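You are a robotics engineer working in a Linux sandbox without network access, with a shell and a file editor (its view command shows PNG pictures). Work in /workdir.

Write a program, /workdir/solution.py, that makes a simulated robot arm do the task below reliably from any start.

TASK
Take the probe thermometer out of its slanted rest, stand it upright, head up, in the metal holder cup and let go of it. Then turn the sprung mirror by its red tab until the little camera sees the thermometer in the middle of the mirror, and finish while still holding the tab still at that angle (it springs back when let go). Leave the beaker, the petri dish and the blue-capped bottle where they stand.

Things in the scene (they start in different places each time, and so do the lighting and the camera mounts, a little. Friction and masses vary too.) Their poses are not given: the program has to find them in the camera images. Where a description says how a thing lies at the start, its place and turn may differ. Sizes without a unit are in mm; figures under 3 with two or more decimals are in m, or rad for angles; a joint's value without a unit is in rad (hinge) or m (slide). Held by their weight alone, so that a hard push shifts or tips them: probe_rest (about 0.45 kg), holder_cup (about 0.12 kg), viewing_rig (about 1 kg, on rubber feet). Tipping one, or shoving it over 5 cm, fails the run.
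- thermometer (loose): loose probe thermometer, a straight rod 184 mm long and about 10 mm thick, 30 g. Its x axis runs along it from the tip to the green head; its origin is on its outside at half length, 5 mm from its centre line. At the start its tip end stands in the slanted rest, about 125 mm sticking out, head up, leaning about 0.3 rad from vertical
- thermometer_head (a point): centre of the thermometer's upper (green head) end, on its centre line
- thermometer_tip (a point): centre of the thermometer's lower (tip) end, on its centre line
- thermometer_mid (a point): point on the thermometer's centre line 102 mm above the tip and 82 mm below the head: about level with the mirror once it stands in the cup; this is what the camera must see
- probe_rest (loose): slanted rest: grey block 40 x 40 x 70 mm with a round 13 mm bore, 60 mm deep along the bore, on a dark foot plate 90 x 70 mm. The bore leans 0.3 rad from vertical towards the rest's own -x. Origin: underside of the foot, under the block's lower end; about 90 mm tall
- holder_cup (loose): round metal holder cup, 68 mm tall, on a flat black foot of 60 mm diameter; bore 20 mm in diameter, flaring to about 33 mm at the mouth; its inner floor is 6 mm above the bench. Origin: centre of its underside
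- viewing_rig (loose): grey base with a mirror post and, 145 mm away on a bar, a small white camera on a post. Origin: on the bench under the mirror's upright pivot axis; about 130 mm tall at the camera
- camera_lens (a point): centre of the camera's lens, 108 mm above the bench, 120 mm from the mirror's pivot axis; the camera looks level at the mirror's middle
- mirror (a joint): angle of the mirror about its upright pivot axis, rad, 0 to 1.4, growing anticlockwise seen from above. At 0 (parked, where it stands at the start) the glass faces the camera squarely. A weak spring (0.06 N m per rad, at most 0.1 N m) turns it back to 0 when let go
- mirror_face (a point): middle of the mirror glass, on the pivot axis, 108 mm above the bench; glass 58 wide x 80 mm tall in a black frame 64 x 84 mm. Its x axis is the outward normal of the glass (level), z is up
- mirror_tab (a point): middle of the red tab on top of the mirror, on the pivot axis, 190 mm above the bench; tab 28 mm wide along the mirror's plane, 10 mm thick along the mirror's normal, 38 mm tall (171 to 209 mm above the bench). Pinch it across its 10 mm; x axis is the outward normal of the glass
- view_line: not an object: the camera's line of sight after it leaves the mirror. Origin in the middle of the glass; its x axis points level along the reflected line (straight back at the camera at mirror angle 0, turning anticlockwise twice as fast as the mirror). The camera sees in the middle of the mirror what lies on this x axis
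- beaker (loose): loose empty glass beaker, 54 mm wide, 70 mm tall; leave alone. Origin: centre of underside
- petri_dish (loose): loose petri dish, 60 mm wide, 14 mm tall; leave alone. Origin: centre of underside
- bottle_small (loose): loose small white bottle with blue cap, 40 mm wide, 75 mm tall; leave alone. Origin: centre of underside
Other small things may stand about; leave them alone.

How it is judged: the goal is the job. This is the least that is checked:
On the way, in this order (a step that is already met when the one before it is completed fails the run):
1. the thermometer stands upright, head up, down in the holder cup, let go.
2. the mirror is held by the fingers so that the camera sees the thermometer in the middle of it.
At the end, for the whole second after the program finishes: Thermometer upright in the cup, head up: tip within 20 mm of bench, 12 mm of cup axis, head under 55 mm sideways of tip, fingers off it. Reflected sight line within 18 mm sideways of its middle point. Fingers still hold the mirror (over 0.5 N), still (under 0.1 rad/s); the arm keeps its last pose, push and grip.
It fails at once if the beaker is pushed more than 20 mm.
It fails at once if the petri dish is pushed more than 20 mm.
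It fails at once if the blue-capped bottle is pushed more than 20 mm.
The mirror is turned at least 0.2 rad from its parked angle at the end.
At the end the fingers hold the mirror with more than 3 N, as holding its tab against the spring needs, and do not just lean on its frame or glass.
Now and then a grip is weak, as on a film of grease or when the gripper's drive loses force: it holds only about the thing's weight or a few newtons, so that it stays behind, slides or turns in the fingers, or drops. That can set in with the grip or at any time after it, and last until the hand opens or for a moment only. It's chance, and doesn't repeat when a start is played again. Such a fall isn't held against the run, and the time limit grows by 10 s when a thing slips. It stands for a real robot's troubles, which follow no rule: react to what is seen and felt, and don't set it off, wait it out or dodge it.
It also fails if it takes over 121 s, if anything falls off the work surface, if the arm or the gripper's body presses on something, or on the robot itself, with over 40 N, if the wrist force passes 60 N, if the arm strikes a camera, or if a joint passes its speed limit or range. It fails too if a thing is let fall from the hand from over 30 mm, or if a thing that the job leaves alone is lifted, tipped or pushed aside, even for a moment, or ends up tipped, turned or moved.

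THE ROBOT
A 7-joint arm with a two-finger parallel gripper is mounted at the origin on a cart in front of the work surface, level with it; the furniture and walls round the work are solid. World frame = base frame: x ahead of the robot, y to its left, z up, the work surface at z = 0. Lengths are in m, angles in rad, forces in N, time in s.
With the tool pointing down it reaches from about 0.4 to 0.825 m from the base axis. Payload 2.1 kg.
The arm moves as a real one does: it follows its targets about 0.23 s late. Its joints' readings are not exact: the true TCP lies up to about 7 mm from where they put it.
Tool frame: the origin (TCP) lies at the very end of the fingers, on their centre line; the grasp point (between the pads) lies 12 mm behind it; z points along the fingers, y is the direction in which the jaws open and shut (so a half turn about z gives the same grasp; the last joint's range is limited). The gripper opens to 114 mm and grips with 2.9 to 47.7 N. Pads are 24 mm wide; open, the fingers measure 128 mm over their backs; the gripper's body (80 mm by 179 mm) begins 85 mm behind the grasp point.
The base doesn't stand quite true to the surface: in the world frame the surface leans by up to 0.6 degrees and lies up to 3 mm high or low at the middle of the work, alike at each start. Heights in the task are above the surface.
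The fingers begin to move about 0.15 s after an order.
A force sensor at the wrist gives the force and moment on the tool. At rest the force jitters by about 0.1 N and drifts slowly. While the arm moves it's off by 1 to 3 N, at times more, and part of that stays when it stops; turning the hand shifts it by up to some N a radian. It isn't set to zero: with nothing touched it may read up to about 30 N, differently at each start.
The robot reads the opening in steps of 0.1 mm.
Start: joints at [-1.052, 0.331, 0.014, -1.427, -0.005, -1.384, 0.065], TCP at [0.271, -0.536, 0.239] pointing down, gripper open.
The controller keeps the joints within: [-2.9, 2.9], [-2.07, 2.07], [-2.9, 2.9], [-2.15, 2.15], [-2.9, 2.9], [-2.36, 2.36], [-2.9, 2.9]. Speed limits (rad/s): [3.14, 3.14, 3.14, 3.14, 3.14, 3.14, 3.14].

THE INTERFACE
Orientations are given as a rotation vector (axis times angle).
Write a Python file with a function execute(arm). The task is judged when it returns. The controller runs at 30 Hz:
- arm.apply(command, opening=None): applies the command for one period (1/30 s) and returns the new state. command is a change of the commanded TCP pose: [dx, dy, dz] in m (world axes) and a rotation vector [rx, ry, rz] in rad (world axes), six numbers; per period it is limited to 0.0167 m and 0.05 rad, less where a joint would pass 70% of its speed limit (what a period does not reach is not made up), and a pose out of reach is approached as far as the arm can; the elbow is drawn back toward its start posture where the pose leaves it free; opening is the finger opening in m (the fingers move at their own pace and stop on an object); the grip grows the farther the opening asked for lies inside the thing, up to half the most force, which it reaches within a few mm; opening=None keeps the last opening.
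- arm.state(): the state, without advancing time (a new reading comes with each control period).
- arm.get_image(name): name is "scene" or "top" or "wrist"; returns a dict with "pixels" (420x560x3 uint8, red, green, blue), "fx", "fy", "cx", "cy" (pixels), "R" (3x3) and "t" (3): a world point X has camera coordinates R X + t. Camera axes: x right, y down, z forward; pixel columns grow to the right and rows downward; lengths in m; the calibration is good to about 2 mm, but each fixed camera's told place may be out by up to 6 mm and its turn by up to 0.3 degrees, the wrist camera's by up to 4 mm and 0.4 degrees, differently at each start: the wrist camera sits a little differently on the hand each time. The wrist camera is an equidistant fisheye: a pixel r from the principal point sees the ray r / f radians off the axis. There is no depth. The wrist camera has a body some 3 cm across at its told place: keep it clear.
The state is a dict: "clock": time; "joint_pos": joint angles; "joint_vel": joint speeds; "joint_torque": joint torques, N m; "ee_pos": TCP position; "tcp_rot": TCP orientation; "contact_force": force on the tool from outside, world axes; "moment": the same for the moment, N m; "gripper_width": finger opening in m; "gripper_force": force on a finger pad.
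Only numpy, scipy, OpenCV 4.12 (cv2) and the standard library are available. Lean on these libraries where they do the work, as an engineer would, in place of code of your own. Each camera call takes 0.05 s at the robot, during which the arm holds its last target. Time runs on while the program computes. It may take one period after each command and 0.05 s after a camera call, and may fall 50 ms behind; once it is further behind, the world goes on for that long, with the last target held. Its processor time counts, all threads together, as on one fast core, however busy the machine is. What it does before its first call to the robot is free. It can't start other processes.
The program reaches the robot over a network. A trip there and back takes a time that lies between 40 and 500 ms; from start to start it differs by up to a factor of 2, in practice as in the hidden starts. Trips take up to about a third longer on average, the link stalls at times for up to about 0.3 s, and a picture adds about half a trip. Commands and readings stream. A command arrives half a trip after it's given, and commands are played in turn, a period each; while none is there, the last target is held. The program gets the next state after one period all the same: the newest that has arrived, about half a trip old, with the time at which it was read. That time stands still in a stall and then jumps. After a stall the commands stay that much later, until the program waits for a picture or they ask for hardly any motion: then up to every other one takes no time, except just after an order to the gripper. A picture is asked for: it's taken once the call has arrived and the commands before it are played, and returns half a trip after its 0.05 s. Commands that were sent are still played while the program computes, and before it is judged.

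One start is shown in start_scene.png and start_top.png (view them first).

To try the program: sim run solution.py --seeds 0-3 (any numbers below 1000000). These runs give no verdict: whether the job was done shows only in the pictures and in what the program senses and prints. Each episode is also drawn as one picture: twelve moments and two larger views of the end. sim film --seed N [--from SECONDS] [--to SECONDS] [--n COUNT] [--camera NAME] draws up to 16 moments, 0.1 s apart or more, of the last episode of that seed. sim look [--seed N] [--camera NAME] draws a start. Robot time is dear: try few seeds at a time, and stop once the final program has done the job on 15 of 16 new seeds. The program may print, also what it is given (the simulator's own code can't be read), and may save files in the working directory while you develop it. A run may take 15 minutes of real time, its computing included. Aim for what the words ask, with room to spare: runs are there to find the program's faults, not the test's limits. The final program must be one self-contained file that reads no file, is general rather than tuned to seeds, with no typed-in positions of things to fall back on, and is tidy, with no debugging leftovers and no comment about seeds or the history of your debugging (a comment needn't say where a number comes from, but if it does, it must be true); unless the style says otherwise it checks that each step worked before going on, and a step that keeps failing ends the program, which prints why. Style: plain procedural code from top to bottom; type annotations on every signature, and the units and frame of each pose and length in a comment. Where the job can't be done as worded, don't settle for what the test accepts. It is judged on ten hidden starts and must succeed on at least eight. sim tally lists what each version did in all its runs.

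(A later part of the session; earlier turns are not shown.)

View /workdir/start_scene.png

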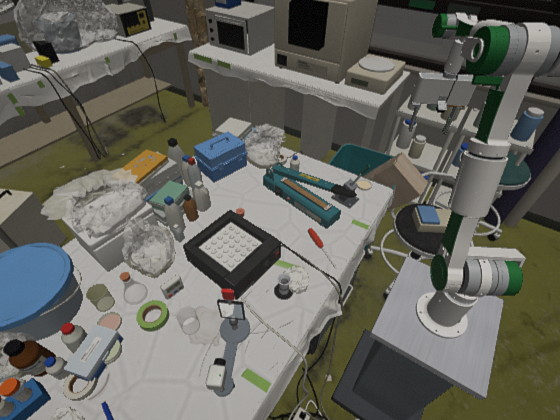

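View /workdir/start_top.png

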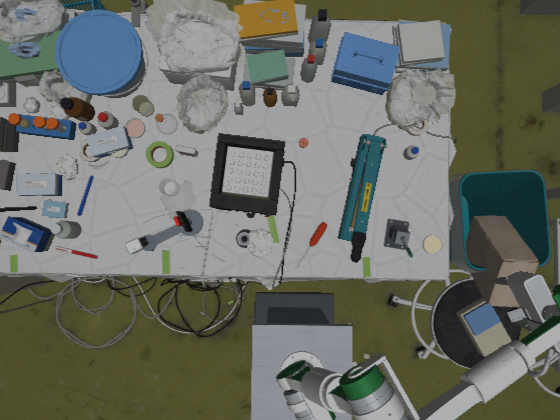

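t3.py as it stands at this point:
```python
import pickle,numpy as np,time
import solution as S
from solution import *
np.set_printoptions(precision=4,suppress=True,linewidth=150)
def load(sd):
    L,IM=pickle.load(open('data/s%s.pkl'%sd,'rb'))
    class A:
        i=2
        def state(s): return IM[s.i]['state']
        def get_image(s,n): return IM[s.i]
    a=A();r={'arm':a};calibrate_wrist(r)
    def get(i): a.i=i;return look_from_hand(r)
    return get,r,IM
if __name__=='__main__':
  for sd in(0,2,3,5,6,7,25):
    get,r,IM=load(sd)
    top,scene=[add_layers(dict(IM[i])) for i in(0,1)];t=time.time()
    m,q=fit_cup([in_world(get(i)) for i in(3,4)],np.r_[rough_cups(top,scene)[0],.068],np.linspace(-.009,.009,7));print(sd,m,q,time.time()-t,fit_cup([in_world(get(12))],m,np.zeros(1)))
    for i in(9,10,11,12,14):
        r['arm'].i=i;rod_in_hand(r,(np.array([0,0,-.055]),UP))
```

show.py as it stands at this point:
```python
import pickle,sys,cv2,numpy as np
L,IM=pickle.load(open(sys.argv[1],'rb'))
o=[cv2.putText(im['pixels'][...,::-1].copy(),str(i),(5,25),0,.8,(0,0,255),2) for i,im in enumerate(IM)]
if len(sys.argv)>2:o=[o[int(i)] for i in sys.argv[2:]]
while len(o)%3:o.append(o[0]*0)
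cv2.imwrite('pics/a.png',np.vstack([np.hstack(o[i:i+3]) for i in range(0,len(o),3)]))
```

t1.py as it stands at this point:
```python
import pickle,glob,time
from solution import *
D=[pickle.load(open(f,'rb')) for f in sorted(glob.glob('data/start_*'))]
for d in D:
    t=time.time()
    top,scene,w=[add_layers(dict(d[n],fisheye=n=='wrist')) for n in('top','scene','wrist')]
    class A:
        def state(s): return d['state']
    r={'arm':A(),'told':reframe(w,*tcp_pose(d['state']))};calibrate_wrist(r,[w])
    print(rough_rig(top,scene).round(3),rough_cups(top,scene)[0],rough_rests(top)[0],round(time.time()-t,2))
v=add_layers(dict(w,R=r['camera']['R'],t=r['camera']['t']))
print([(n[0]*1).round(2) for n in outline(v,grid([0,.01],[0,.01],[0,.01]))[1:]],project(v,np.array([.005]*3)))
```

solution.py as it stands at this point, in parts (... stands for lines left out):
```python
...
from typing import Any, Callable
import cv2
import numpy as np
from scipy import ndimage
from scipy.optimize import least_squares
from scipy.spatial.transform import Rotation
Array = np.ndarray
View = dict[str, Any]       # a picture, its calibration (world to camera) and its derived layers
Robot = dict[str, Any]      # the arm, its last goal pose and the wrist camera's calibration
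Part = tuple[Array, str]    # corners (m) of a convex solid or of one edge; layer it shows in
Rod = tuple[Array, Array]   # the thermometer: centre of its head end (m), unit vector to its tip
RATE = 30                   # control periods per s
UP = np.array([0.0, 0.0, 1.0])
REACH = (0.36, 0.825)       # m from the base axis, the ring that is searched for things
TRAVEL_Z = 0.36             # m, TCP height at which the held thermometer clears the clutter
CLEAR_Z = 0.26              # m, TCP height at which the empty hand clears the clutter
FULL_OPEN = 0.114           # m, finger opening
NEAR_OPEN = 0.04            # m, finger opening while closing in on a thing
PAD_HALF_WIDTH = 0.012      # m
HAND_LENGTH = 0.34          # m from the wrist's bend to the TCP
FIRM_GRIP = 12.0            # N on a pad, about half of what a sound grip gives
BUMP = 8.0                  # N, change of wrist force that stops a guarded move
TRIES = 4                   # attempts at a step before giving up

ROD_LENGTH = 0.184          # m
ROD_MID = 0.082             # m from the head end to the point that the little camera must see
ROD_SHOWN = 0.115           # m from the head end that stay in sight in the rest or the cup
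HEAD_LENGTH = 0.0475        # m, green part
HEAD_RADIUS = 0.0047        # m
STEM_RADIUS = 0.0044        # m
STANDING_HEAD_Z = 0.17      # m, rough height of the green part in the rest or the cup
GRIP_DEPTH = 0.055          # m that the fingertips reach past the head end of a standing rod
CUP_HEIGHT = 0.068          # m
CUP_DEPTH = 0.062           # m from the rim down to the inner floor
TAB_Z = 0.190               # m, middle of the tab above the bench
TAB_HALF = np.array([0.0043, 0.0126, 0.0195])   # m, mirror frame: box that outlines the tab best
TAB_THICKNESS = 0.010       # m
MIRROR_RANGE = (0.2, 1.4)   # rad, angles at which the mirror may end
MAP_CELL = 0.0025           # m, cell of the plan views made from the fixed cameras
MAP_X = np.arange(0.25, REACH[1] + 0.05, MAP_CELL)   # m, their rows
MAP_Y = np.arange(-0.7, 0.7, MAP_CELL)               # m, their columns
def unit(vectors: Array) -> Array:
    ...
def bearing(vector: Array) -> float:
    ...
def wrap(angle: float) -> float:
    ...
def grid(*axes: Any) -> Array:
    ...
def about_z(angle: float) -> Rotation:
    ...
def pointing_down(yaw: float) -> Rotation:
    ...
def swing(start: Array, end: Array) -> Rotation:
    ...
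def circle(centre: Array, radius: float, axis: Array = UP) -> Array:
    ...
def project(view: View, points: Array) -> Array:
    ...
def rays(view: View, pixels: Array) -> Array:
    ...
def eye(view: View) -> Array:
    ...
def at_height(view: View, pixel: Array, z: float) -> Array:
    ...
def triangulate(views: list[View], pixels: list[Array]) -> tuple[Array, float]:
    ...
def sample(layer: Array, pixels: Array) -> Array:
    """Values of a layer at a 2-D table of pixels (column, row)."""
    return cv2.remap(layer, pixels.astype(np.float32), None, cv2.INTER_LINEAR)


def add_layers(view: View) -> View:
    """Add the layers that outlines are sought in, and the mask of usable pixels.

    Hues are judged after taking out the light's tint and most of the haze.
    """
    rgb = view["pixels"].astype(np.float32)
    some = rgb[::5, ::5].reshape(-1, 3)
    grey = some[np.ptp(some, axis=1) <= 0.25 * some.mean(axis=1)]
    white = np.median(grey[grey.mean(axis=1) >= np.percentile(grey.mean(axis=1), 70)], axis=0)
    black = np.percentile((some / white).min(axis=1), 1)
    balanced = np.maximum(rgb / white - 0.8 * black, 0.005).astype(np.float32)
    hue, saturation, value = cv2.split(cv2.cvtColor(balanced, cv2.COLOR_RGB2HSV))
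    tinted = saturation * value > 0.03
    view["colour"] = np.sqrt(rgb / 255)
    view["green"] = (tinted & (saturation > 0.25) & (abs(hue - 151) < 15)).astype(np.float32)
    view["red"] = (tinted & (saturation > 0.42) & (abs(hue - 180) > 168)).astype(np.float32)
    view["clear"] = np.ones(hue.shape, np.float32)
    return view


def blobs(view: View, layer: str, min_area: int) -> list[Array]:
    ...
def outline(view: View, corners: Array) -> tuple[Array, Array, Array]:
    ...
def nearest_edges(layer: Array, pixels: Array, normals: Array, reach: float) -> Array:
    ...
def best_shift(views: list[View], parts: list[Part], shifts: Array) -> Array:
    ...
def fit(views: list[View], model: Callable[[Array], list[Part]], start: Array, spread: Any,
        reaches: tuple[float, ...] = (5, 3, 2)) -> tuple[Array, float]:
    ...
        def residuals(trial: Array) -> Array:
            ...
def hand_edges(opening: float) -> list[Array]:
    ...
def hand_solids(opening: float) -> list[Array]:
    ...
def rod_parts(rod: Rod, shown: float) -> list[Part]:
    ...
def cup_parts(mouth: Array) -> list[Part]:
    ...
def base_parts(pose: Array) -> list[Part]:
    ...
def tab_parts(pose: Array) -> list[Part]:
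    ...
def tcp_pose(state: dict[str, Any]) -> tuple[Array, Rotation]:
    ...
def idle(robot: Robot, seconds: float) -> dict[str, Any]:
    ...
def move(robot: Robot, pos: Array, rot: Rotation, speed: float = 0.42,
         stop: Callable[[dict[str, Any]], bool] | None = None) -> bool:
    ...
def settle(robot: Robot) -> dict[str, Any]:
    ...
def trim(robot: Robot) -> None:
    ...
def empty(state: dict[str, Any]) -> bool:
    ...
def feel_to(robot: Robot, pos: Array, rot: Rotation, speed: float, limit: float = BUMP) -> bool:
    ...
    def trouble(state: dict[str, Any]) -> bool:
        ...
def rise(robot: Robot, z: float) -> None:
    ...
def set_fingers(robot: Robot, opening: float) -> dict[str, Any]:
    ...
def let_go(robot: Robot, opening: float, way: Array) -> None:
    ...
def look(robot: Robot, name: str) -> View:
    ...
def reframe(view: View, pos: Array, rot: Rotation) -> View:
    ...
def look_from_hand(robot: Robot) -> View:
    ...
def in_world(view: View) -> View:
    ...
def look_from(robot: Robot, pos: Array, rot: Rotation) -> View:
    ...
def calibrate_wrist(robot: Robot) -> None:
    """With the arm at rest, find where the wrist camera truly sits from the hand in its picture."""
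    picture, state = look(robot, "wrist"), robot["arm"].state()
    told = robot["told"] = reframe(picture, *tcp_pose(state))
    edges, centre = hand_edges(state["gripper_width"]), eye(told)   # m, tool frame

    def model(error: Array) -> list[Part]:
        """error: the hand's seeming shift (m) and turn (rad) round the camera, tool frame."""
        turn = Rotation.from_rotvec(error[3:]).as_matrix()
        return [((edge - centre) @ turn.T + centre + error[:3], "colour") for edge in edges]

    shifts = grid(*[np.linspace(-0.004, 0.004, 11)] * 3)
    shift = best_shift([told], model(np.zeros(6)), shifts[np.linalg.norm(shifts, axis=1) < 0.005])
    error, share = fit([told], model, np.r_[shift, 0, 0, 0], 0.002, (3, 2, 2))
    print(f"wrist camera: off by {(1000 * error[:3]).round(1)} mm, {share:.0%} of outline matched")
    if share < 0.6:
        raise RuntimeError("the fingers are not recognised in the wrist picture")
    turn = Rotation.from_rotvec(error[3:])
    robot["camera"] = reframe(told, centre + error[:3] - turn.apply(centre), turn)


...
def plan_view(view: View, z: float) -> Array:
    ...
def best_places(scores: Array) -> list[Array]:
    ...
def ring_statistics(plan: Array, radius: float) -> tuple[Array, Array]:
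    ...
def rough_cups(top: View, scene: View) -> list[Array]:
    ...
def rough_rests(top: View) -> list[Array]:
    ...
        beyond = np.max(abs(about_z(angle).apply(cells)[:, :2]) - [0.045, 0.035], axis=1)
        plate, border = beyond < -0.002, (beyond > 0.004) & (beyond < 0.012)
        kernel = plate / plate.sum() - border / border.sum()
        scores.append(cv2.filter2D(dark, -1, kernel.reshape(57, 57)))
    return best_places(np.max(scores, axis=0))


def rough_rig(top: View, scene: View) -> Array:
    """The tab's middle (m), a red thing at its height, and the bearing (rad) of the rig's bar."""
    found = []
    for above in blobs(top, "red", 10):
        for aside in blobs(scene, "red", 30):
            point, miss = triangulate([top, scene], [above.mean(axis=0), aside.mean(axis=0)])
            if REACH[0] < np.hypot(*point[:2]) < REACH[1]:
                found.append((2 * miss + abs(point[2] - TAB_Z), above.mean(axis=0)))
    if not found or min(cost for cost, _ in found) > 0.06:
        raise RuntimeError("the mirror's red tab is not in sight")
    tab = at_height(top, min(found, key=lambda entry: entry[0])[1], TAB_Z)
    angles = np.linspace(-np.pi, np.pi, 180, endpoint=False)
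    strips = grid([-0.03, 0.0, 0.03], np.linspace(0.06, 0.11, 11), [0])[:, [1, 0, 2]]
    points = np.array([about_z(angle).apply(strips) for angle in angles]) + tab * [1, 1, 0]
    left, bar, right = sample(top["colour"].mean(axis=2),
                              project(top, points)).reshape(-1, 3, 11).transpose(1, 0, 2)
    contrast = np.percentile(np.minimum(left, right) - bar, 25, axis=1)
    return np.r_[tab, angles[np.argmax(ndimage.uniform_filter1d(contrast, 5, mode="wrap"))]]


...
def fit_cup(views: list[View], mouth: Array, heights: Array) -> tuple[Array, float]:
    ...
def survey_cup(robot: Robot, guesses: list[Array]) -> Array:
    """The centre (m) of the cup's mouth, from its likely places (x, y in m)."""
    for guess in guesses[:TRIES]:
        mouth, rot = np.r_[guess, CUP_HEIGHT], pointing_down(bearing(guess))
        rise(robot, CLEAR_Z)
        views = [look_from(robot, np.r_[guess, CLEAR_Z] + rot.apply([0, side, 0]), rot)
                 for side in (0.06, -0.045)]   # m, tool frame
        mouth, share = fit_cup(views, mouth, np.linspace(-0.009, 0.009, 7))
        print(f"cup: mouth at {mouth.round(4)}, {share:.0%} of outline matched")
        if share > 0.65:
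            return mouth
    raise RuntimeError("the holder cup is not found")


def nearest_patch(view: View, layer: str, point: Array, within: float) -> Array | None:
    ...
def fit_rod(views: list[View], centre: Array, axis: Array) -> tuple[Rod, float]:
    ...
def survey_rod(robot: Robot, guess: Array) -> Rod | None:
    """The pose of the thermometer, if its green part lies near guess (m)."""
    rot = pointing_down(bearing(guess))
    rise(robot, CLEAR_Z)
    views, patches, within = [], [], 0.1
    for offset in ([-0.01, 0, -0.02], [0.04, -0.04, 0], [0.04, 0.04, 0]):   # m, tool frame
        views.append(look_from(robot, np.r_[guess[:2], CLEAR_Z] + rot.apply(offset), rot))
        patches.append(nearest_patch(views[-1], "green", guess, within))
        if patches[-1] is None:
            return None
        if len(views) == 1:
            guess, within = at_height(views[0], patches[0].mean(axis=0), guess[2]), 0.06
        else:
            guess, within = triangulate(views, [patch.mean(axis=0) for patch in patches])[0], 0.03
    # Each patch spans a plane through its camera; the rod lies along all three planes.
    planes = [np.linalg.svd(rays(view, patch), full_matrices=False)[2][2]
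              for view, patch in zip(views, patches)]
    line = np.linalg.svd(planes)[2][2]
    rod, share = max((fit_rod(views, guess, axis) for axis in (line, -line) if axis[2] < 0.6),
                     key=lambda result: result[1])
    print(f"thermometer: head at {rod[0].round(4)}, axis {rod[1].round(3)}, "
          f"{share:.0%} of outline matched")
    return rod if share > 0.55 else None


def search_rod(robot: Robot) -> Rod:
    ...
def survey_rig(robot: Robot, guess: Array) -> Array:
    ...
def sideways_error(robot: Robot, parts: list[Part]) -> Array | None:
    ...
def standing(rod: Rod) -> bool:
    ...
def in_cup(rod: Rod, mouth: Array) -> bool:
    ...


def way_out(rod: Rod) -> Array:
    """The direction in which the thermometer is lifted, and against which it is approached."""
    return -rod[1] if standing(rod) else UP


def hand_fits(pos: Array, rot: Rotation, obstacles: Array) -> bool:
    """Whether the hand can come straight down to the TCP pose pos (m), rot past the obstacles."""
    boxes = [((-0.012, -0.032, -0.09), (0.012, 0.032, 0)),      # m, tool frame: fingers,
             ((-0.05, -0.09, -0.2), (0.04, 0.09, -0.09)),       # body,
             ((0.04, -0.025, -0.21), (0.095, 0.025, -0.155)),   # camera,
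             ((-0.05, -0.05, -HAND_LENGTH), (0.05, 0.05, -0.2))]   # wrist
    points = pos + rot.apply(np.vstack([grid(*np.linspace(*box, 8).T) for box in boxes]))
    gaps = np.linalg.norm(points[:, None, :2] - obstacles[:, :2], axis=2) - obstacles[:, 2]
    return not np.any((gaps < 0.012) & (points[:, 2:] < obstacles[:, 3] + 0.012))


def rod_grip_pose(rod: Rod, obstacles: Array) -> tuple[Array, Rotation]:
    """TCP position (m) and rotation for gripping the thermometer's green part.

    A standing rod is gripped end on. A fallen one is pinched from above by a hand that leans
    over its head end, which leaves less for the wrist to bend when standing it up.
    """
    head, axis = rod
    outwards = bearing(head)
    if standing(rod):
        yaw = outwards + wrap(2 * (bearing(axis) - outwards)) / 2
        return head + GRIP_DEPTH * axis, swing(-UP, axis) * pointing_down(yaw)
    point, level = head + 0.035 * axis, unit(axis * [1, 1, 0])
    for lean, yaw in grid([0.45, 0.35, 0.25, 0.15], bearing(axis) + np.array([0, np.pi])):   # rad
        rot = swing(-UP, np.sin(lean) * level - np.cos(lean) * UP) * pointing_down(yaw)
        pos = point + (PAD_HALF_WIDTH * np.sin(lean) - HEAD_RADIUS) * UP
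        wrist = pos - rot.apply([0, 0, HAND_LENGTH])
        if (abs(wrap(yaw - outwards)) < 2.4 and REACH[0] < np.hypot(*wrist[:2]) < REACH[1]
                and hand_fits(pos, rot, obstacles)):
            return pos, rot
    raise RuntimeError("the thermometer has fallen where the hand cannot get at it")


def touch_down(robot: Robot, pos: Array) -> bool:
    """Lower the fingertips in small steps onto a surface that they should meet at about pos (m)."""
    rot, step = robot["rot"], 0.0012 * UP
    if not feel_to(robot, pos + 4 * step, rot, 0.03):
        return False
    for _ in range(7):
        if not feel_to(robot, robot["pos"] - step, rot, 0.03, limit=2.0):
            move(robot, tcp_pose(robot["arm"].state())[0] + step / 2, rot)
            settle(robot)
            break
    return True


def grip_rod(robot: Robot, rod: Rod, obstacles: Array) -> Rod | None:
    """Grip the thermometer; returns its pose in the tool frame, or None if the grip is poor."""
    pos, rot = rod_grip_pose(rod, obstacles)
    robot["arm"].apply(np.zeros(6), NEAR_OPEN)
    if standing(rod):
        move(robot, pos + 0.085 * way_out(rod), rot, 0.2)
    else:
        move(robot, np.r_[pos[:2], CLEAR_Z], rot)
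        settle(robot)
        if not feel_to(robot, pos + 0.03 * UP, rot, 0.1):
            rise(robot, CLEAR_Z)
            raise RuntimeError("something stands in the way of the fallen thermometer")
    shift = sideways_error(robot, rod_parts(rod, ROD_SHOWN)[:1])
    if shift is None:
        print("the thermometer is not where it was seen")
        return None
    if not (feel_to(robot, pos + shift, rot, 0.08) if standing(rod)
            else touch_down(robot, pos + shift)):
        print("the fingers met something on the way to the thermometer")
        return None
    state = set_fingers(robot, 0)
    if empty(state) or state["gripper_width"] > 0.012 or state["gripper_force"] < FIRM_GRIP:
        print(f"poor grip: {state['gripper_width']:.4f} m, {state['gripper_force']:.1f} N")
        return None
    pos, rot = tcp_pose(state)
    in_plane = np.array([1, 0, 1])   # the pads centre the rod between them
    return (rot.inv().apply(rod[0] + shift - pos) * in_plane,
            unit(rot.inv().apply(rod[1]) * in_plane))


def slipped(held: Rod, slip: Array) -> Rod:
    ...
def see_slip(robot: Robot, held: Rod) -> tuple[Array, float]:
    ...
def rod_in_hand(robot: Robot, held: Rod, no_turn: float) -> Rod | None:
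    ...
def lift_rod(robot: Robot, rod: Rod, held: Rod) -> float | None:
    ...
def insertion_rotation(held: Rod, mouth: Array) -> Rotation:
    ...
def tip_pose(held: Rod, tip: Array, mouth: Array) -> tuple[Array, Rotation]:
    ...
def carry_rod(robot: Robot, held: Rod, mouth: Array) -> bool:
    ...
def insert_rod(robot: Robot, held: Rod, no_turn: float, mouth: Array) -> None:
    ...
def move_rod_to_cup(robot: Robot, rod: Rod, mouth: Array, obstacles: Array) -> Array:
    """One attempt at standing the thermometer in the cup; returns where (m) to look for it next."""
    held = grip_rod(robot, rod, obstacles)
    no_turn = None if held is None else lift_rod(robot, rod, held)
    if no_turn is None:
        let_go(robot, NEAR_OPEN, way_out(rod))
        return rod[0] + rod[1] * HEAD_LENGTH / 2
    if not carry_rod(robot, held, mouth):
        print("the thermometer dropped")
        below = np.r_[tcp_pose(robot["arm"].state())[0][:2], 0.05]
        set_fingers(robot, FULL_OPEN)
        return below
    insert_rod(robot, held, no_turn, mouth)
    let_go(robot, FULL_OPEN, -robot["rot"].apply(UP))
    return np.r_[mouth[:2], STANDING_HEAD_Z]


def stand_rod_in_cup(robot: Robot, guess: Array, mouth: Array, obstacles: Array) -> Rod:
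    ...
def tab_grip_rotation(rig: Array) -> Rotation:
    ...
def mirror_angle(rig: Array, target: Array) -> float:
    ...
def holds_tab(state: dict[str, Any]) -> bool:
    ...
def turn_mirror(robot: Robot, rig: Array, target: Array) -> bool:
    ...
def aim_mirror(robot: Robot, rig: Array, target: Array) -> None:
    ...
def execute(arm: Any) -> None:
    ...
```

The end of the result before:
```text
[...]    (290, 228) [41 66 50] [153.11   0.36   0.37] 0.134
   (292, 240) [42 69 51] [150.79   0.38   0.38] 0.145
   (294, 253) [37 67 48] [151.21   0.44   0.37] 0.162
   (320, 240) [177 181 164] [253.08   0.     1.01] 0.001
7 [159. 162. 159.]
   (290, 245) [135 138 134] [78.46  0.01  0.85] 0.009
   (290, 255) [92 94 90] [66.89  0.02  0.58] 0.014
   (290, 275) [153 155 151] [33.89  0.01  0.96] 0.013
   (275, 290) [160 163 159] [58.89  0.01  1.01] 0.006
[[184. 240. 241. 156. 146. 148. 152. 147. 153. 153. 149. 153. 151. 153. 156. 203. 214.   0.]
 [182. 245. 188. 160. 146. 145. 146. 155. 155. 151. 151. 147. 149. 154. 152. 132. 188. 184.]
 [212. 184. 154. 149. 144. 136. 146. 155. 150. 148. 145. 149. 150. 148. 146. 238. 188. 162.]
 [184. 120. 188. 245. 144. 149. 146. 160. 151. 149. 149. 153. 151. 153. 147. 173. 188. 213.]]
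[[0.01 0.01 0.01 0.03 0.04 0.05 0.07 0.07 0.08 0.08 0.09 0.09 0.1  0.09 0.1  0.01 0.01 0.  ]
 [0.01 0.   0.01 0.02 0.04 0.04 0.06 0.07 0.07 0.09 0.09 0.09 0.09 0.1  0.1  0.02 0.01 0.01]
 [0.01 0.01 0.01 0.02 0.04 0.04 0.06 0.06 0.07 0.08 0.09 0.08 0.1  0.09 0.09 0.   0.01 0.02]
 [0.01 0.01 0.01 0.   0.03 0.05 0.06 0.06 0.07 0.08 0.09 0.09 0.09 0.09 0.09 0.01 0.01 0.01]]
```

```bash
cd /workdir; python3 - <<'E'
s=open('solution.py').read()
def rep(a,b):
    global s
    assert s.count(a)==1,(a,s.count(a));s=s.replace(a,b)
def between(a,b,new):
    global s
    i=s.index(a);j=s.index(b,i) if b else len(s);s=s[:i]+new+s[j:]
between('    black = np.percentile','    view["clear"] = np.ones(hue','''    hue, saturation, value = cv2.split(cv2.cvtColor(rgb / white, cv2.COLOR_RGB2HSV))
    chroma = saturation * value
    masks = {"green": (abs(hue - 151) < 16) & (chroma > 0.028) & (saturation > 0.08),
             "red": (abs(hue - 180) > 168) & (chroma > 0.08) & (saturation > 0.28),
             "bench": (abs(value - 1) < 0.15) & (chroma < 0.08)}
    for name, mask in masks.items():
        view[name] = cv2.medianBlur(mask.astype(np.float32), 3)
    view["colour"] = np.sqrt(rgb / 255)
''')
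rep("Hues are judged after taking out the light's tint and most of the haze.","Colours are judged against the bench's white, and mainly by hue, which glare hardly changes.")
between('def rod_grip_pose','def touch_down','''def room_beside(view: View, point: Array, level: Array) -> float:
    """Share of bare bench where the fingers go to pinch a rod that runs along level at point (m)."""
    sides = np.linspace(0.008, 0.024, 9)
    spots = grid(np.linspace(-0.022, 0.014, 19), np.r_[-sides, sides])   # m along and across it
    pixels = project(view, point + spots @ [level, np.cross(UP, level)])
    return float(sample(view["bench"] * view["clear"], pixels[None]).mean())


def fallen_grip_pose(view: View, rod: Rod, obstacles: Array) -> tuple[Array, Rotation]:
    """TCP position (m) and rotation for pinching a fallen thermometer from above.

    The hand leans over the head end, which leaves less for the wrist to bend when standing it up.
    """
    head, axis = rod
    level = unit(axis * [1, 1, 0])
    for lean, yaw, back in grid([0.5, 0.4, 0.3, 0.15], bearing(axis) + np.array([0, np.pi]),
                                [0.035, 0.025, 0.045, 0.055, 0.015, 0.065]):   # rad, rad, m
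        point = head + back * axis
        pos = point + (PAD_HALF_WIDTH * np.sin(lean) - HEAD_RADIUS) * UP
        rot = swing(-UP, np.sin(lean) * level - np.cos(lean) * UP) * pointing_down(yaw)
        wrist = pos - rot.apply([0, 0, HAND_LENGTH])
        heights_at_cup = (head + ROD_LENGTH * axis - hand_points(pos, rot)) @ axis
        if (abs(wrap(yaw - bearing(head))) < 2.4 and REACH[0] < np.hypot(*wrist[:2]) < REACH[1]
                and heights_at_cup.min() > 0.1 and room_beside(view, point, level) > 0.97
                and hand_fits(pos, rot, obstacles)):
            return pos, rot
    raise RuntimeError("the thermometer has fallen where the hand cannot safely get at it")


''')
between('def hand_fits','def room_beside','''def hand_points(pos: Array, rot: Rotation) -> Array:
    """Points (m) that fill the hand when the TCP is at pos (m) and rot."""
    boxes = [((-0.012, -0.028, -0.09), (0.012, 0.028, 0)),         # m, tool frame: fingers,
             ((-0.05, -0.09, -0.2), (0.04, 0.09, -0.09)),          # body,
             ((0.04, -0.025, -0.2), (0.092, 0.025, -0.16)),        # camera,
             ((-0.05, -0.05, -HAND_LENGTH), (0.05, 0.05, -0.2))]   # wrist
    return pos + rot.apply(np.vstack([grid(*np.linspace(*box, 8).T) for box in boxes]))


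def hand_fits(pos: Array, rot: Rotation, obstacles: Array) -> bool:
    """Whether the hand can come straight down to the TCP pose pos (m), rot past the obstacles."""
    points = hand_points(pos, rot)
    gaps = np.linalg.norm(points[:, None, :2] - obstacles[:, :2], axis=2) - obstacles[:, 2]
    return not np.any((gaps < 0.012) & (points[:, 2:] < obstacles[:, 3] + 0.012))


''')
between('def grip_rod','    shift = sideways_error(robot, rod_parts','''def approach_rod(robot: Robot, rod: Rod, obstacles: Array) -> tuple[Array, Rotation]:
    """Bring the fingers to just short of the thermometer; returns the TCP pose (m) of the grip."""
    head, axis = rod
    if standing(rod):
        yaw = bearing(head) + wrap(2 * (bearing(axis) - bearing(head))) / 2
        rot = swing(-UP, axis) * pointing_down(yaw)
        robot["arm"].apply(np.zeros(6), NEAR_OPEN)
        move(robot, head - 0.03 * axis, rot, 0.2)
        return head + GRIP_DEPTH * axis, rot
    pos, rot = fallen_grip_pose(in_world(look_from_hand(robot)), rod, obstacles)
    robot["arm"].apply(np.zeros(6), PINCH_OPEN)
    move(robot, np.r_[pos[:2], CLEAR_Z], rot)
    settle(robot)
    if not feel_to(robot, pos + 0.025 * UP, rot, 0.08):
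        rise(robot, CLEAR_Z)
        raise RuntimeError("something stands in the way of the fallen thermometer")
    return pos, rot


def grip_rod(robot: Robot, rod: Rod, obstacles: Array) -> Rod | None:
    """Grip the thermometer; returns its pose in the tool frame, or None if the grip is poor."""
    pos, rot = approach_rod(robot, rod, obstacles)
''')
rep("PAD_HALF_WIDTH = ","PINCH_OPEN = 0.026          # m, the same among the clutter on the bench\nPAD_HALF_WIDTH = ")
rep("feel_to(robot, pos + 4 * step, rot, 0.03)","feel_to(robot, pos + 4 * step, rot, 0.015, limit=3.0)")
rep("let_go(robot, NEAR_OPEN, way_out(rod))","let_go(robot, NEAR_OPEN if standing(rod) else PINCH_OPEN, way_out(rod))")
open('solution.py','w').write(s)
E
cat > t7.py <<'E'
from t3 import *
import io,contextlib,glob,os
def glare(IM,k):
    rng=np.random.default_rng(1)
    for m in IM:
        if m['name']!='wrist':continue
        yy,xx=np.mgrid[:420,:560];g=np.exp(-((xx-300)**2+(yy-220)**2)/2/130**2)[...,None]
        m['pixels']=np.clip(m['pixels']*(1-k*.6)+k*g*np.array([150,165,145])+rng.normal(0,1.5*(k>0),(420,560,3)),0,255).astype('u1')
o=[]
for sd in(0,1,2,3,4,5,6,7,9,11,14,25,26):
  for k in(0,.3):
    with contextlib.redirect_stdout(io.StringIO()):
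        get,r,IM=load(sd);glare(IM,k)
        top,scene=[add_layers(dict(IM[i])) for i in(0,1)]
        res=[]
        def run(idx,f):
            it=iter(idx);S.look_from=lambda *a:in_world(get(next(it)));S.rise=lambda *a:None
            b=io.StringIO()
            with contextlib.redirect_stdout(b):
                try:f()
                except Exception as e:print('EXC',repr(e))
            res.append(b.getvalue().strip().replace(' of outline matched',''))
        run((3,4),lambda:survey_cup(r,rough_cups(top,scene)))
        run((5,6,7),lambda:survey_rod(r,np.r_[rough_rests(top)[0],.17]))
        if sd!=14:
            r['arm'].i=9;run((),lambda:see_slip(r,(np.array([0,0,-.055]),UP)))
            v=get(9);px=v['pixels'][...,::-1].copy();px[v['green']>0]=(255,0,255);o.append(px[200:340,220:360])
        j=[i for i,m in enumerate(IM) if m['state']['ee_pos'][1]>.345 and m['state']['ee_pos'][0]>.42 and m['state']['ee_pos'][2]>.25]
        if j: run(j[-2:],lambda:survey_rig(r,rough_rig(top,scene)))
    print(sd,k,' | '.join(res).replace('thermometer: head at','').replace('cup: mouth at',''))
cv2.imwrite('pics/a.png',cv2.resize(np.vstack([np.hstack(o[i:i+8]) for i in(0,8,16)]),None,fx=1.5,fy=1.5))
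for sd,i,rod in((9,12,([0.4542,0.0563,0.0257],[0.245,-0.96,-0.133])),(11,12,([0.4696,0.0855,0.04],[0.085,-0.97,-0.227]))):
    get,r,IM=load(sd);v=in_world(get(i));h,a=map(np.array,rod)
    print([round(room_beside(v,h+b*a,unit(a*[1,1,0])),2) for b in np.arange(.015,.08,.01)])
    try: p,q=fallen_grip_pose(v,(h,a),np.zeros((1,4)));print(p,q.as_matrix())
    except Exception as e:print(e)
E
python3 t7.py; python3 t1.py 2>&1 | tail -3
```

View /workdir/pics/a.png

```text
0 0  [0.3769 0.2889 0.0698], 88% |  [ 0.4898 -0.3054  0.191 ], axis [ 0.234 -0.299 -0.925], 86% | in hand: slid 0.4 mm, turned 0.052 rad, 94% | rig: tab at [0.4938 0.4097 0.1925 2.0215], base at [0.494  0.4112 0.0023 2.0259], 97% and 86%
0 0.3  [0.3769 0.2889 0.0697], 85% |  [ 0.4897 -0.3055  0.1909], axis [ 0.237 -0.299 -0.924], 83% | in hand: slid 0.6 mm, turned 0.053 rad, 97% | rig: tab at [0.4936 0.4099 0.1923 2.0228], base at [0.4939 0.4112 0.0018 2.0256], 89% and 84%
1 0  [0.4202 0.1855 0.0692], 96% |  [ 0.5764 -0.2792  0.1918], axis [ 0.369 -0.107 -0.923], 83% | in hand: slid 0.4 mm, turned 0.013 rad, 100% | rig: tab at [0.5191 0.422  0.1924 2.2975], base at [0.5191 0.4236 0.0019 2.2923], 96% and 84%
1 0.3  [0.4202 0.1854 0.0692], 96% |  [ 0.5765 -0.2794  0.1919], axis [ 0.363 -0.104 -0.926], 83% | in hand: slid 0.5 mm, turned 0.010 rad, 100% | rig: tab at [0.5198 0.4223 0.1942 2.2852], base at [0.5191 0.4236 0.0018 2.2924], 49% and 81%
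EXC StopIteration()
2 0  [0.4573 0.2357 0.0696], 98% |  [ 0.464  -0.3277  0.191 ], axis [ 0.308 -0.231 -0.923], 88% | in hand: slid 0.6 mm, turned 0.028 rad, 97% | rig: tab at [0.5751 0.397  0.1924 2.0937], base at [0.5751 0.3984 0.0025 2.0974], 96% and 86%
2 0.3  [0.4573 0.2357 0.0697], 98% |  [ 0.4641 -0.3277  0.1911], axis [ 0.301 -0.228 -0.926], 87% | in hand: slid 0.3 mm, turned 0.021 rad, 92% | rig: tab at [0.575  0.3971 0.1925 2.0965], base at [0.5751 0.3984 0.0024 2.0973], 77% and 83%
3 0  [0.405  0.2562 0.0707], 99% |  [ 0.4126 -0.305   0.191 ], axis [ 0.384 -0.079 -0.92 ], 89% | in hand: slid 0.8 mm, turned 0.019 rad, 95% | rig: tab at [0.5282 0.4252 0.1923 2.2862], base at [0.5284 0.4266 0.0025 2.2805], 97% and 91%
3 0.3  [0.405  0.2562 0.0708], 99% |  [ 0.4129 -0.3051  0.1914], axis [ 0.376 -0.076 -0.924], 90% | in hand: slid 0.6 mm, turned 0.014 rad, 97% | rig: tab at [0.5282 0.4253 0.1924 2.2799], base at [0.5284 0.4266 0.0025 2.2806], 93% and 88%
4 0  [0.3548 0.2292 0.069 ], 98% |  [ 0.533  -0.2705  0.1923], axis [ 0.293 -0.234 -0.927], 90% | in hand: slid -0.6 mm, turned 0.015 rad, 97% | rig: tab at [0.5332 0.4095 0.1923 2.2565], base at [0.533  0.4107 0.0015 2.2605], 98% and 83%
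4 0.3  [0.3548 0.2292 0.069 ], 94% |  [ 0.5333 -0.2707  0.1928], axis [ 0.281 -0.225 -0.933], 86% | in hand: slid -0.8 mm, turned 0.003 rad, 84% | rig: tab at [0.5329 0.4094 0.1919 2.2471], base at [0.533  0.4107 0.0016 2.2609], 59% and 81%
5 0  [0.3861 0.3234 0.0696], 99% |  [ 0.5326 -0.2977  0.1918], axis [ 0.251 -0.282 -0.926], 90% | in hand: slid 0.6 mm, turned 0.027 rad, 86% | rig: tab at [0.4838 0.4286 0.1921 2.1423], base at [0.4837 0.4295 0.0016 2.139 ], 98% and 88%
5 0.3  [0.3861 0.3234 0.0697], 98% |  [ 0.5325 -0.2979  0.1924], axis [ 0.248 -0.276 -0.929], 85% | in hand: slid -0.1 mm, turned 0.002 rad, 51% | rig: tab at [0.4837 0.4286 0.1927 2.1444], base at [0.4837 0.4296 0.0016 2.1392], 79% and 87%
6 0  [0.4069 0.231  0.0692], 100% |  [ 0.4388 -0.2681  0.1918], axis [ 0.32  -0.197 -0.927], 86% | in hand: slid 0.6 mm, turned 0.047 rad, 97% | rig: tab at [0.4749 0.3924 0.1919 2.4511], base at [0.4748 0.3938 0.0012 2.4477], 96% and 85%
6 0.3  [0.4069 0.231  0.0692], 100% |  [ 0.4393 -0.2684  0.1925], axis [ 0.307 -0.189 -0.933], 86% | in hand: slid 0.8 mm, turned 0.040 rad, 94% | rig: tab at [0.4748 0.3924 0.1921 2.4565], base at [0.4748 0.3937 0.0012 2.4477], 95% and 83%
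7 0  [0.4574 0.2636 0.0693], 100% |  [ 0.4149 -0.2729  0.1916], axis [ 0.293 -0.24  -0.926], 89% | in hand: slid -0.5 mm, turned 0.013 rad, 100% | rig: tab at [0.5142 0.436  0.1927 2.1645], base at [0.5141 0.4373 0.001  2.1617], 95% and 85%
7 0.3  [0.4574 0.2636 0.0693], 100% |  [ 0.4152 -0.2731  0.1922], axis [ 0.283 -0.233 -0.93 ], 89% | in hand: slid -0.4 mm, turned 0.011 rad, 97% | rig: tab at [0.5142 0.436  0.1931 2.1557], base at [0.5141 0.4373 0.0009 2.1618], 89% and 82%
9 0  [0.4405 0.2752 0.0696], 99% |  [ 0.5439 -0.3229  0.191 ], axis [ 0.345 -0.162 -0.924], 88% | in hand: slid 0.5 mm, turned 0.013 rad, 92%
9 0.3  [0.4405 0.2752 0.0695], 96% |  [ 0.5441 -0.3229  0.1916], axis [ 0.335 -0.157 -0.929], 83% | in hand: slid 0.5 mm, turned 0.012 rad, 86%
11 0  [0.393  0.2457 0.07  ], 90% |  [ 0.5731 -0.3175  0.1915], axis [ 0.203 -0.308 -0.93 ], 88% | in hand: slid -1.4 mm, turned 0.012 rad, 100%
11 0.3  [0.3931 0.2457 0.07  ], 89% |  [ 0.5732 -0.3176  0.1916], axis [ 0.2   -0.305 -0.931], 89% | in hand: slid -1.7 mm, turned 0.003 rad, 95%
14 0  [0.3922 0.2283 0.0698], 100% |  [ 0.4806 -0.2783  0.1916], axis [ 0.347 -0.168 -0.923], 87%
14 0.3  [0.3922 0.2283 0.0698], 100% |  [ 0.4812 -0.2787  0.1926], axis [ 0.331 -0.159 -0.93 ], 81%
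25 0  [0.4173 0.1576 0.0684], 85% |  [ 0.4222 -0.3057  0.1922], axis [ 0.308 -0.198 -0.93 ], 87% | in hand: slid 2.1 mm, turned 0.025 rad, 100% | rig: tab at [0.5405 0.4118 0.1926 2.043 ], base at [0.5403 0.4135 0.0018 2.0382], 94% and 84%
25 0.3  [0.4174 0.1576 0.0685], 84% |  [ 0.4225 -0.3059  0.1925], axis [ 0.304 -0.195 -0.932], 87% | in hand: slid 2.1 mm, turned 0.022 rad, 100% | rig: tab at [0.5406 0.412  0.193  2.0559], base at [0.5403 0.4135 0.0018 2.0379], 91% and 79%
26 0  [0.3968 0.171  0.0683], 97% |  [ 0.386  -0.3307  0.1908], axis [ 0.376 -0.098 -0.921], 90% | in hand: slid 0.1 mm, turned 0.006 rad, 95% | rig: tab at [0.5207 0.4603 0.1927 2.1894], base at [0.5211 0.4619 0.0022 2.1923], 91% and 85%
26 0.3  [0.3968 0.171  0.0685], 96% |  [ 0.386  -0.3306  0.1909], axis [ 0.373 -0.098 -0.923], 91% | in hand: slid 0.3 mm, turned -0.002 rad, 92% | rig: tab at [0.5208 0.4604 0.1934 2.196 ], base at [0.5212 0.462  0.0026 2.1925], 90% and 83%
wrist camera: off by [ 0.1  1.3 -0.8] mm, 93% of outline matched
[0.68, 0.77, 0.89, 1.0, 1.0, 1.0, 0.99]
[0.4652 0.0131 0.0208] [[ 0.217  -0.9689  0.1186]
 [-0.8503 -0.2473 -0.4645]
 [ 0.4794  0.     -0.8776]]
wrist camera: off by [-2.4  0.2  2.1] mm, 95% of outline matched
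[0.8, 0.8, 0.74, 0.74, 0.78, 0.95, 1.0]
the thermometer has fallen where the hand cannot safely get at it
    r={'arm':A(),'told':reframe(w,*tcp_pose(d['state']))};calibrate_wrist(r,[w])
                                                          ~~~~~~~~~~~~~~~^^^^^^^
TypeError: calibrate_wrist() takes 1 positional argument but 2 were given
```

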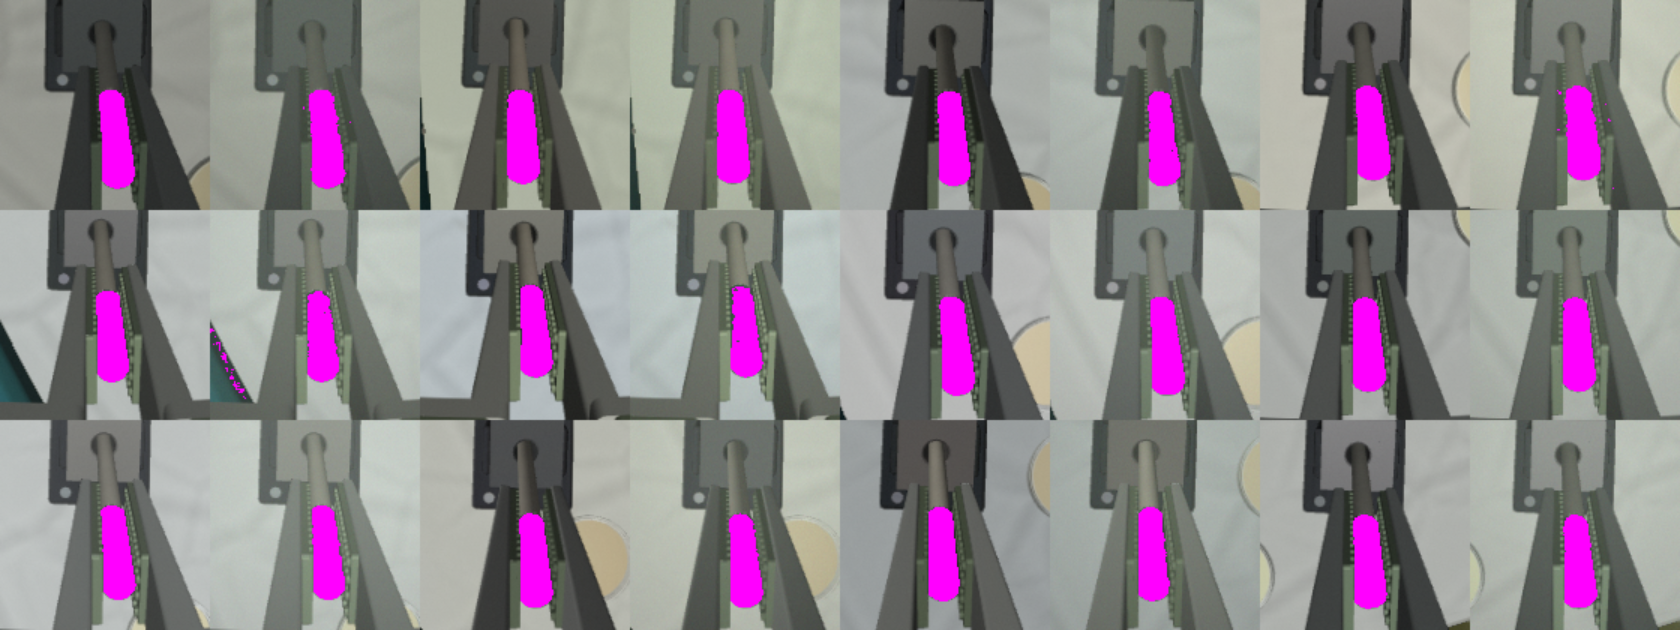

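```bash
cd /workdir; python3 - <<'E'
s=open('solution.py').read()
def rep(a,b):
    global s
    assert s.count(a)==1,(a,s.count(a));s=s.replace(a,b)
def between(a,b,new):
    global s
    i=s.index(a);j=s.index(b,i) if b else len(s);s=s[:i]+new+s[j:]
rep('(abs(hue - 180) > 168) & (chroma > 0.08) & (saturation > 0.28)','((hue < 20) | (hue > 345)) & (chroma > 0.08) & (saturation > 0.24)')
between('def rough_rig','\n\n# -------','''def bar_from(top: View, tab: Array) -> tuple[float, float]:
    """Contrast and bearing (rad) of the clearest dark bar that runs out from under a point (m)."""
    angles = np.linspace(-np.pi, np.pi, 180, endpoint=False)
    strips = grid([-0.03, 0.0, 0.03], np.linspace(0.06, 0.11, 11), [0])[:, [1, 0, 2]]   # m
    points = np.array([about_z(angle).apply(strips) for angle in angles]) + tab * [1, 1, 0]
    left, bar, right = sample(top["colour"].mean(axis=2),
                              project(top, points)).reshape(-1, 3, 11).transpose(1, 0, 2)
    contrast = np.percentile(np.minimum(left, right) - bar, 25, axis=1)
    contrast = ndimage.uniform_filter1d(contrast, 5, mode="wrap")
    return contrast.max(), angles[np.argmax(contrast)]


def rough_rig(top: View, scene: View) -> Array:
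    """The tab's middle (m), a red thing at its height over a bar, and the bar's bearing (rad)."""
    asides = [patch.mean(axis=0) for patch in blobs(scene, "red", 30)]
    found = []
    for patch in blobs(top, "red", 10):
        above = patch.mean(axis=0)
        tab = at_height(top, above, TAB_Z)
        miss = min((np.linalg.norm(np.cross(rays(scene, aside), tab - eye(scene)))
                    for aside in asides), default=np.inf)
        if REACH[0] < np.hypot(*tab[:2]) < REACH[1] and miss < 0.035:
            contrast, angle = bar_from(top, tab)
            found.append((contrast - 2 * miss, np.r_[tab, angle]))
    if not found:
        raise RuntimeError("the mirror's red tab is not in sight")
    return max(found, key=lambda entry: entry[0])[1]
''')
open('solution.py','w').write(s)
E
cat > t1.py <<'E'
import pickle,glob,time
exec(open('solution.py').read().replace("    if not found:","    print([(round(float(a),2),b[:2].round(2).tolist()) for a,b in found],end=' ')\n    if not found:"))
D=[pickle.load(open(f,'rb')) for f in sorted(glob.glob('data/start_*'))]
for d in D:
    t=time.time()
    top,scene=[add_layers(dict(d[n],fisheye=False)) for n in('top','scene')]
    print(rough_rig(top,scene).round(3),rough_cups(top,scene)[0],rough_rests(top)[0],round(time.time()-t,2))
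E
python3 t1.py
cat > t8.py <<'E'
from t3 import *
for sd,h,ax in((0,[0.4898,-0.3054,0.191],[0.234,-0.299,-0.925]),(1,[0.5764,-0.2792,0.1918],[0.369,-0.107,-0.923]),(3,[0.4126,-0.305,0.191],[0.384,-0.079,-0.92]),(6,[0.4388,-0.2681,0.1918],[0.32,-0.197,-0.927]),(14,[0.4806,-0.2783,0.1916],[0.347,-0.168,-0.923])):
    get,r,IM=load(sd)
    def m(p):
        S.HEAD_RADIUS,S.HEAD_LENGTH,S.STEM_RADIUS=p[6:9];return rod_parts((p[:3],unit(p[3:6])),p[9])
    print(fit([in_world(get(i)) for i in(5,6,7)],m,np.r_[h,ax,.0047,.048,.0044,.125],[.003]*3+[.05]*3+[.002]*3+[.01],(4,3,2,2)))
E
python3 t8.py | grep -v wrist; python3 t7.py | grep -o "rig.*\|EXC.*"
```

```text
[(0.16, [0.52, 0.43])] [0.519 0.427 0.19  2.234] [0.4175 0.19  ] [ 0.625  -0.2875] 0.67
[(0.13, [0.58, 0.4])] [0.584 0.398 0.19  2.025] [0.465  0.2375] [ 0.5125 -0.36  ] 0.63
[(0.1, [0.5, 0.41])] [0.502 0.409 0.19  2.025] [0.3825 0.2875] [ 0.525 -0.35 ] 0.33
[(0.14, [0.53, 0.42])] [0.532 0.419 0.19  2.234] [0.405  0.2475] [ 0.47  -0.325] 0.32
[(0.12, [0.48, 0.39])] [0.477 0.39  0.19  2.478] [0.4075 0.2275] [ 0.4875 -0.3   ] 0.37
[(0.17, [0.49, 0.43])] [0.489 0.427 0.19  2.059] [0.39   0.3225] [ 0.5675 -0.34  ] 0.31
[(0.12, [0.53, 0.41])] [0.535 0.411 0.19  2.199] [0.3525 0.2325] [ 0.57 -0.3 ] 0.29
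[(0.16, [0.52, 0.43])] [0.516 0.433 0.19  2.129] [0.4575 0.26  ] [ 0.46 -0.31] 0.3
[(0.14, [0.61, 0.37])] [0.607 0.368 0.19  2.129] [0.3975 0.2425] [ 0.495  -0.3775] 0.3
[(0.14, [0.56, 0.42])] [0.556 0.423 0.19  2.304] [0.3875 0.245 ] [ 0.5925 -0.365 ] 0.32
[(0.16, [0.5, 0.42])] [0.498 0.424 0.19  2.025] [0.45  0.275] [ 0.6   -0.345] 0.33
[(0.15, [0.58, 0.37])] [0.577 0.371 0.19  2.129] [0.3625 0.2325] [ 0.5225 -0.3725] 0.31
[(0.12, [0.51, 0.42])] [0.506 0.423 0.19  2.234] [0.4125 0.14  ] [ 0.4425 -0.2825] 0.3
[(0.11, [0.52, 0.41])] [0.525 0.408 0.19  2.409] [0.375 0.23 ] [ 0.635  -0.3075] 0.3
[(0.14, [0.57, 0.39])] [0.575 0.386 0.19  1.99 ] [0.39   0.2325] [ 0.5325 -0.2975] 0.29
[(0.13, [0.54, 0.4])] [0.537 0.397 0.19  2.443] [0.3975 0.24  ] [ 0.5025 -0.355 ] 0.31
[(0.11, [0.56, 0.39])] [0.558 0.394 0.19  2.409] [0.4275 0.245 ] [ 0.6    -0.3225] 0.3
[(0.07, [0.56, 0.38])] [0.565 0.379 0.19  2.339] [0.38  0.265] [ 0.5275 -0.3475] 0.3
[(0.12, [0.57, 0.4])] [0.57  0.396 0.19  2.339] [0.3575 0.31  ] [ 0.465 -0.27 ] 0.33
[(0.14, [0.48, 0.42])] [0.481 0.417 0.19  2.234] [0.435  0.2375] [ 0.59   -0.3175] 0.33
[(0.12, [0.55, 0.37])] [0.554 0.369 0.19  2.164] [0.3625 0.1975] [ 0.5575 -0.3175] 0.33
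[(0.1, [0.53, 0.41])] [0.535 0.409 0.19  2.304] [0.4075 0.3125] [ 0.585  -0.3625] 0.34
[(0.11, [0.49, 0.37])] [0.494 0.37  0.19  2.059] [0.4275 0.14  ] [ 0.4425 -0.3325] 0.34
[(0.18, [0.56, 0.42])] [0.556 0.422 0.19  2.199] [0.3975 0.3225] [ 0.5175 -0.3675] 0.31
[(0.17, [0.5, 0.43])] [0.498 0.431 0.19  2.199] [0.37 0.3 ] [ 0.4625 -0.28  ] 0.33
[(0.12, [0.54, 0.41])] [0.538 0.407 0.19  2.059] [0.41   0.1525] [ 0.465  -0.3375] 0.44
[(0.17, [0.52, 0.47])] [0.52  0.466 0.19  2.199] [0.39   0.1775] [ 0.435 -0.335] 0.44
[(0.17, [0.48, 0.4])] [0.477 0.403 0.19  2.094] [0.4225 0.155 ] [ 0.515  -0.3525] 0.46
[(0.17, [0.52, 0.47])] [0.515 0.465 0.19  2.443] [0.4325 0.31  ] [ 0.475 -0.35 ] 0.43
[(0.16, [0.5, 0.37])] [0.496 0.369 0.19  2.129] [0.4025 0.215 ] [ 0.4775 -0.2975] 0.42
[(0.1, [0.55, 0.39])] [0.549 0.391 0.19  2.304] [0.41 0.23] [ 0.445  -0.2725] 0.43
[(0.11, [0.51, 0.38])] [0.508 0.385 0.19  2.478] [0.425 0.24 ] [ 0.48   -0.2725] 0.44
(array([ 0.4902, -0.3058,  0.1915,  0.2165, -0.2814, -0.934 ,  0.0051,  0.0486,  0.0042,  0.1352]), np.float64(0.9006211180124224))
(array([ 0.5766, -0.2793,  0.1918,  0.3587, -0.1045, -0.9272,  0.0051,  0.0473,  0.0041,  0.1289]), np.float64(0.8814589665653495))
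(array([ 0.4133, -0.3053,  0.1919,  0.358 , -0.0692, -0.9299,  0.005 ,  0.0479,  0.0043,  0.133 ]), np.float64(0.937888198757764))
(array([ 0.4394, -0.2685,  0.1929,  0.2949, -0.1806, -0.9374,  0.005 ,  0.0486,  0.0043,  0.1329]), np.float64(0.9192546583850931))
(array([ 0.481 , -0.2785,  0.1921,  0.3329, -0.16  , -0.9293,  0.0049,  0.0476,  0.0042,  0.1317]), np.float64(0.8618618618618619))
rig: tab at [0.4937 0.4097 0.1926 2.0262], base at [0.4941 0.4112 0.0023 2.0259], 96% and 86%
rig: tab at [0.4936 0.4098 0.1925 2.0282], base at [0.4939 0.4112 0.0018 2.0257], 96% and 83%
rig: tab at [0.5192 0.422  0.1925 2.2949], base at [0.5191 0.4236 0.0019 2.2923], 96% and 83%
rig: tab at [0.5191 0.422  0.1926 2.2912], base at [0.5191 0.4236 0.0018 2.2923], 72% and 81%
rig: tab at [0.5751 0.397  0.1925 2.0917], base at [0.5751 0.3984 0.0025 2.0974], 97% and 86%
rig: tab at [0.575  0.397  0.1924 2.0909], base at [0.5751 0.3984 0.0024 2.0972], 95% and 83%
rig: tab at [0.5283 0.4253 0.1925 2.2814], base at [0.5284 0.4266 0.0025 2.2805], 96% and 91%
rig: tab at [0.5283 0.4253 0.1924 2.2841], base at [0.5284 0.4266 0.0024 2.2802], 96% and 88%
rig: tab at [0.5333 0.4095 0.1927 2.2629], base at [0.533  0.4107 0.0015 2.2605], 98% and 84%
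rig: tab at [0.5334 0.4095 0.1929 2.2615], base at [0.533  0.4107 0.0016 2.2609], 96% and 81%
rig: tab at [0.4838 0.4286 0.1922 2.1426], base at [0.4837 0.4295 0.0016 2.1389], 98% and 88%
rig: tab at [0.4838 0.4286 0.1923 2.1437], base at [0.4837 0.4296 0.0017 2.1394], 96% and 87%
rig: tab at [0.4749 0.3925 0.1922 2.4526], base at [0.4748 0.3938 0.0013 2.4477], 97% and 85%
rig: tab at [0.4749 0.3924 0.1921 2.4473], base at [0.4748 0.3937 0.0011 2.4478], 97% and 83%
rig: tab at [0.5144 0.4361 0.1931 2.1592], base at [0.5142 0.4373 0.001  2.1618], 96% and 86%
rig: tab at [0.5142 0.436  0.1927 2.1659], base at [0.5141 0.4373 0.0009 2.1619], 95% and 82%
rig: tab at [0.5406 0.4119 0.1929 2.0476], base at [0.5403 0.4135 0.0018 2.0382], 91% and 84%
rig: tab at [0.5406 0.4119 0.1929 2.0374], base at [0.5403 0.4135 0.0018 2.0379], 95% and 79%
rig: tab at [0.5208 0.4604 0.193  2.1885], base at [0.5211 0.4619 0.0022 2.1923], 95% and 85%
rig: tab at [0.5207 0.4604 0.1931 2.1935], base at [0.5211 0.462  0.0024 2.1926], 95% and 83%
```

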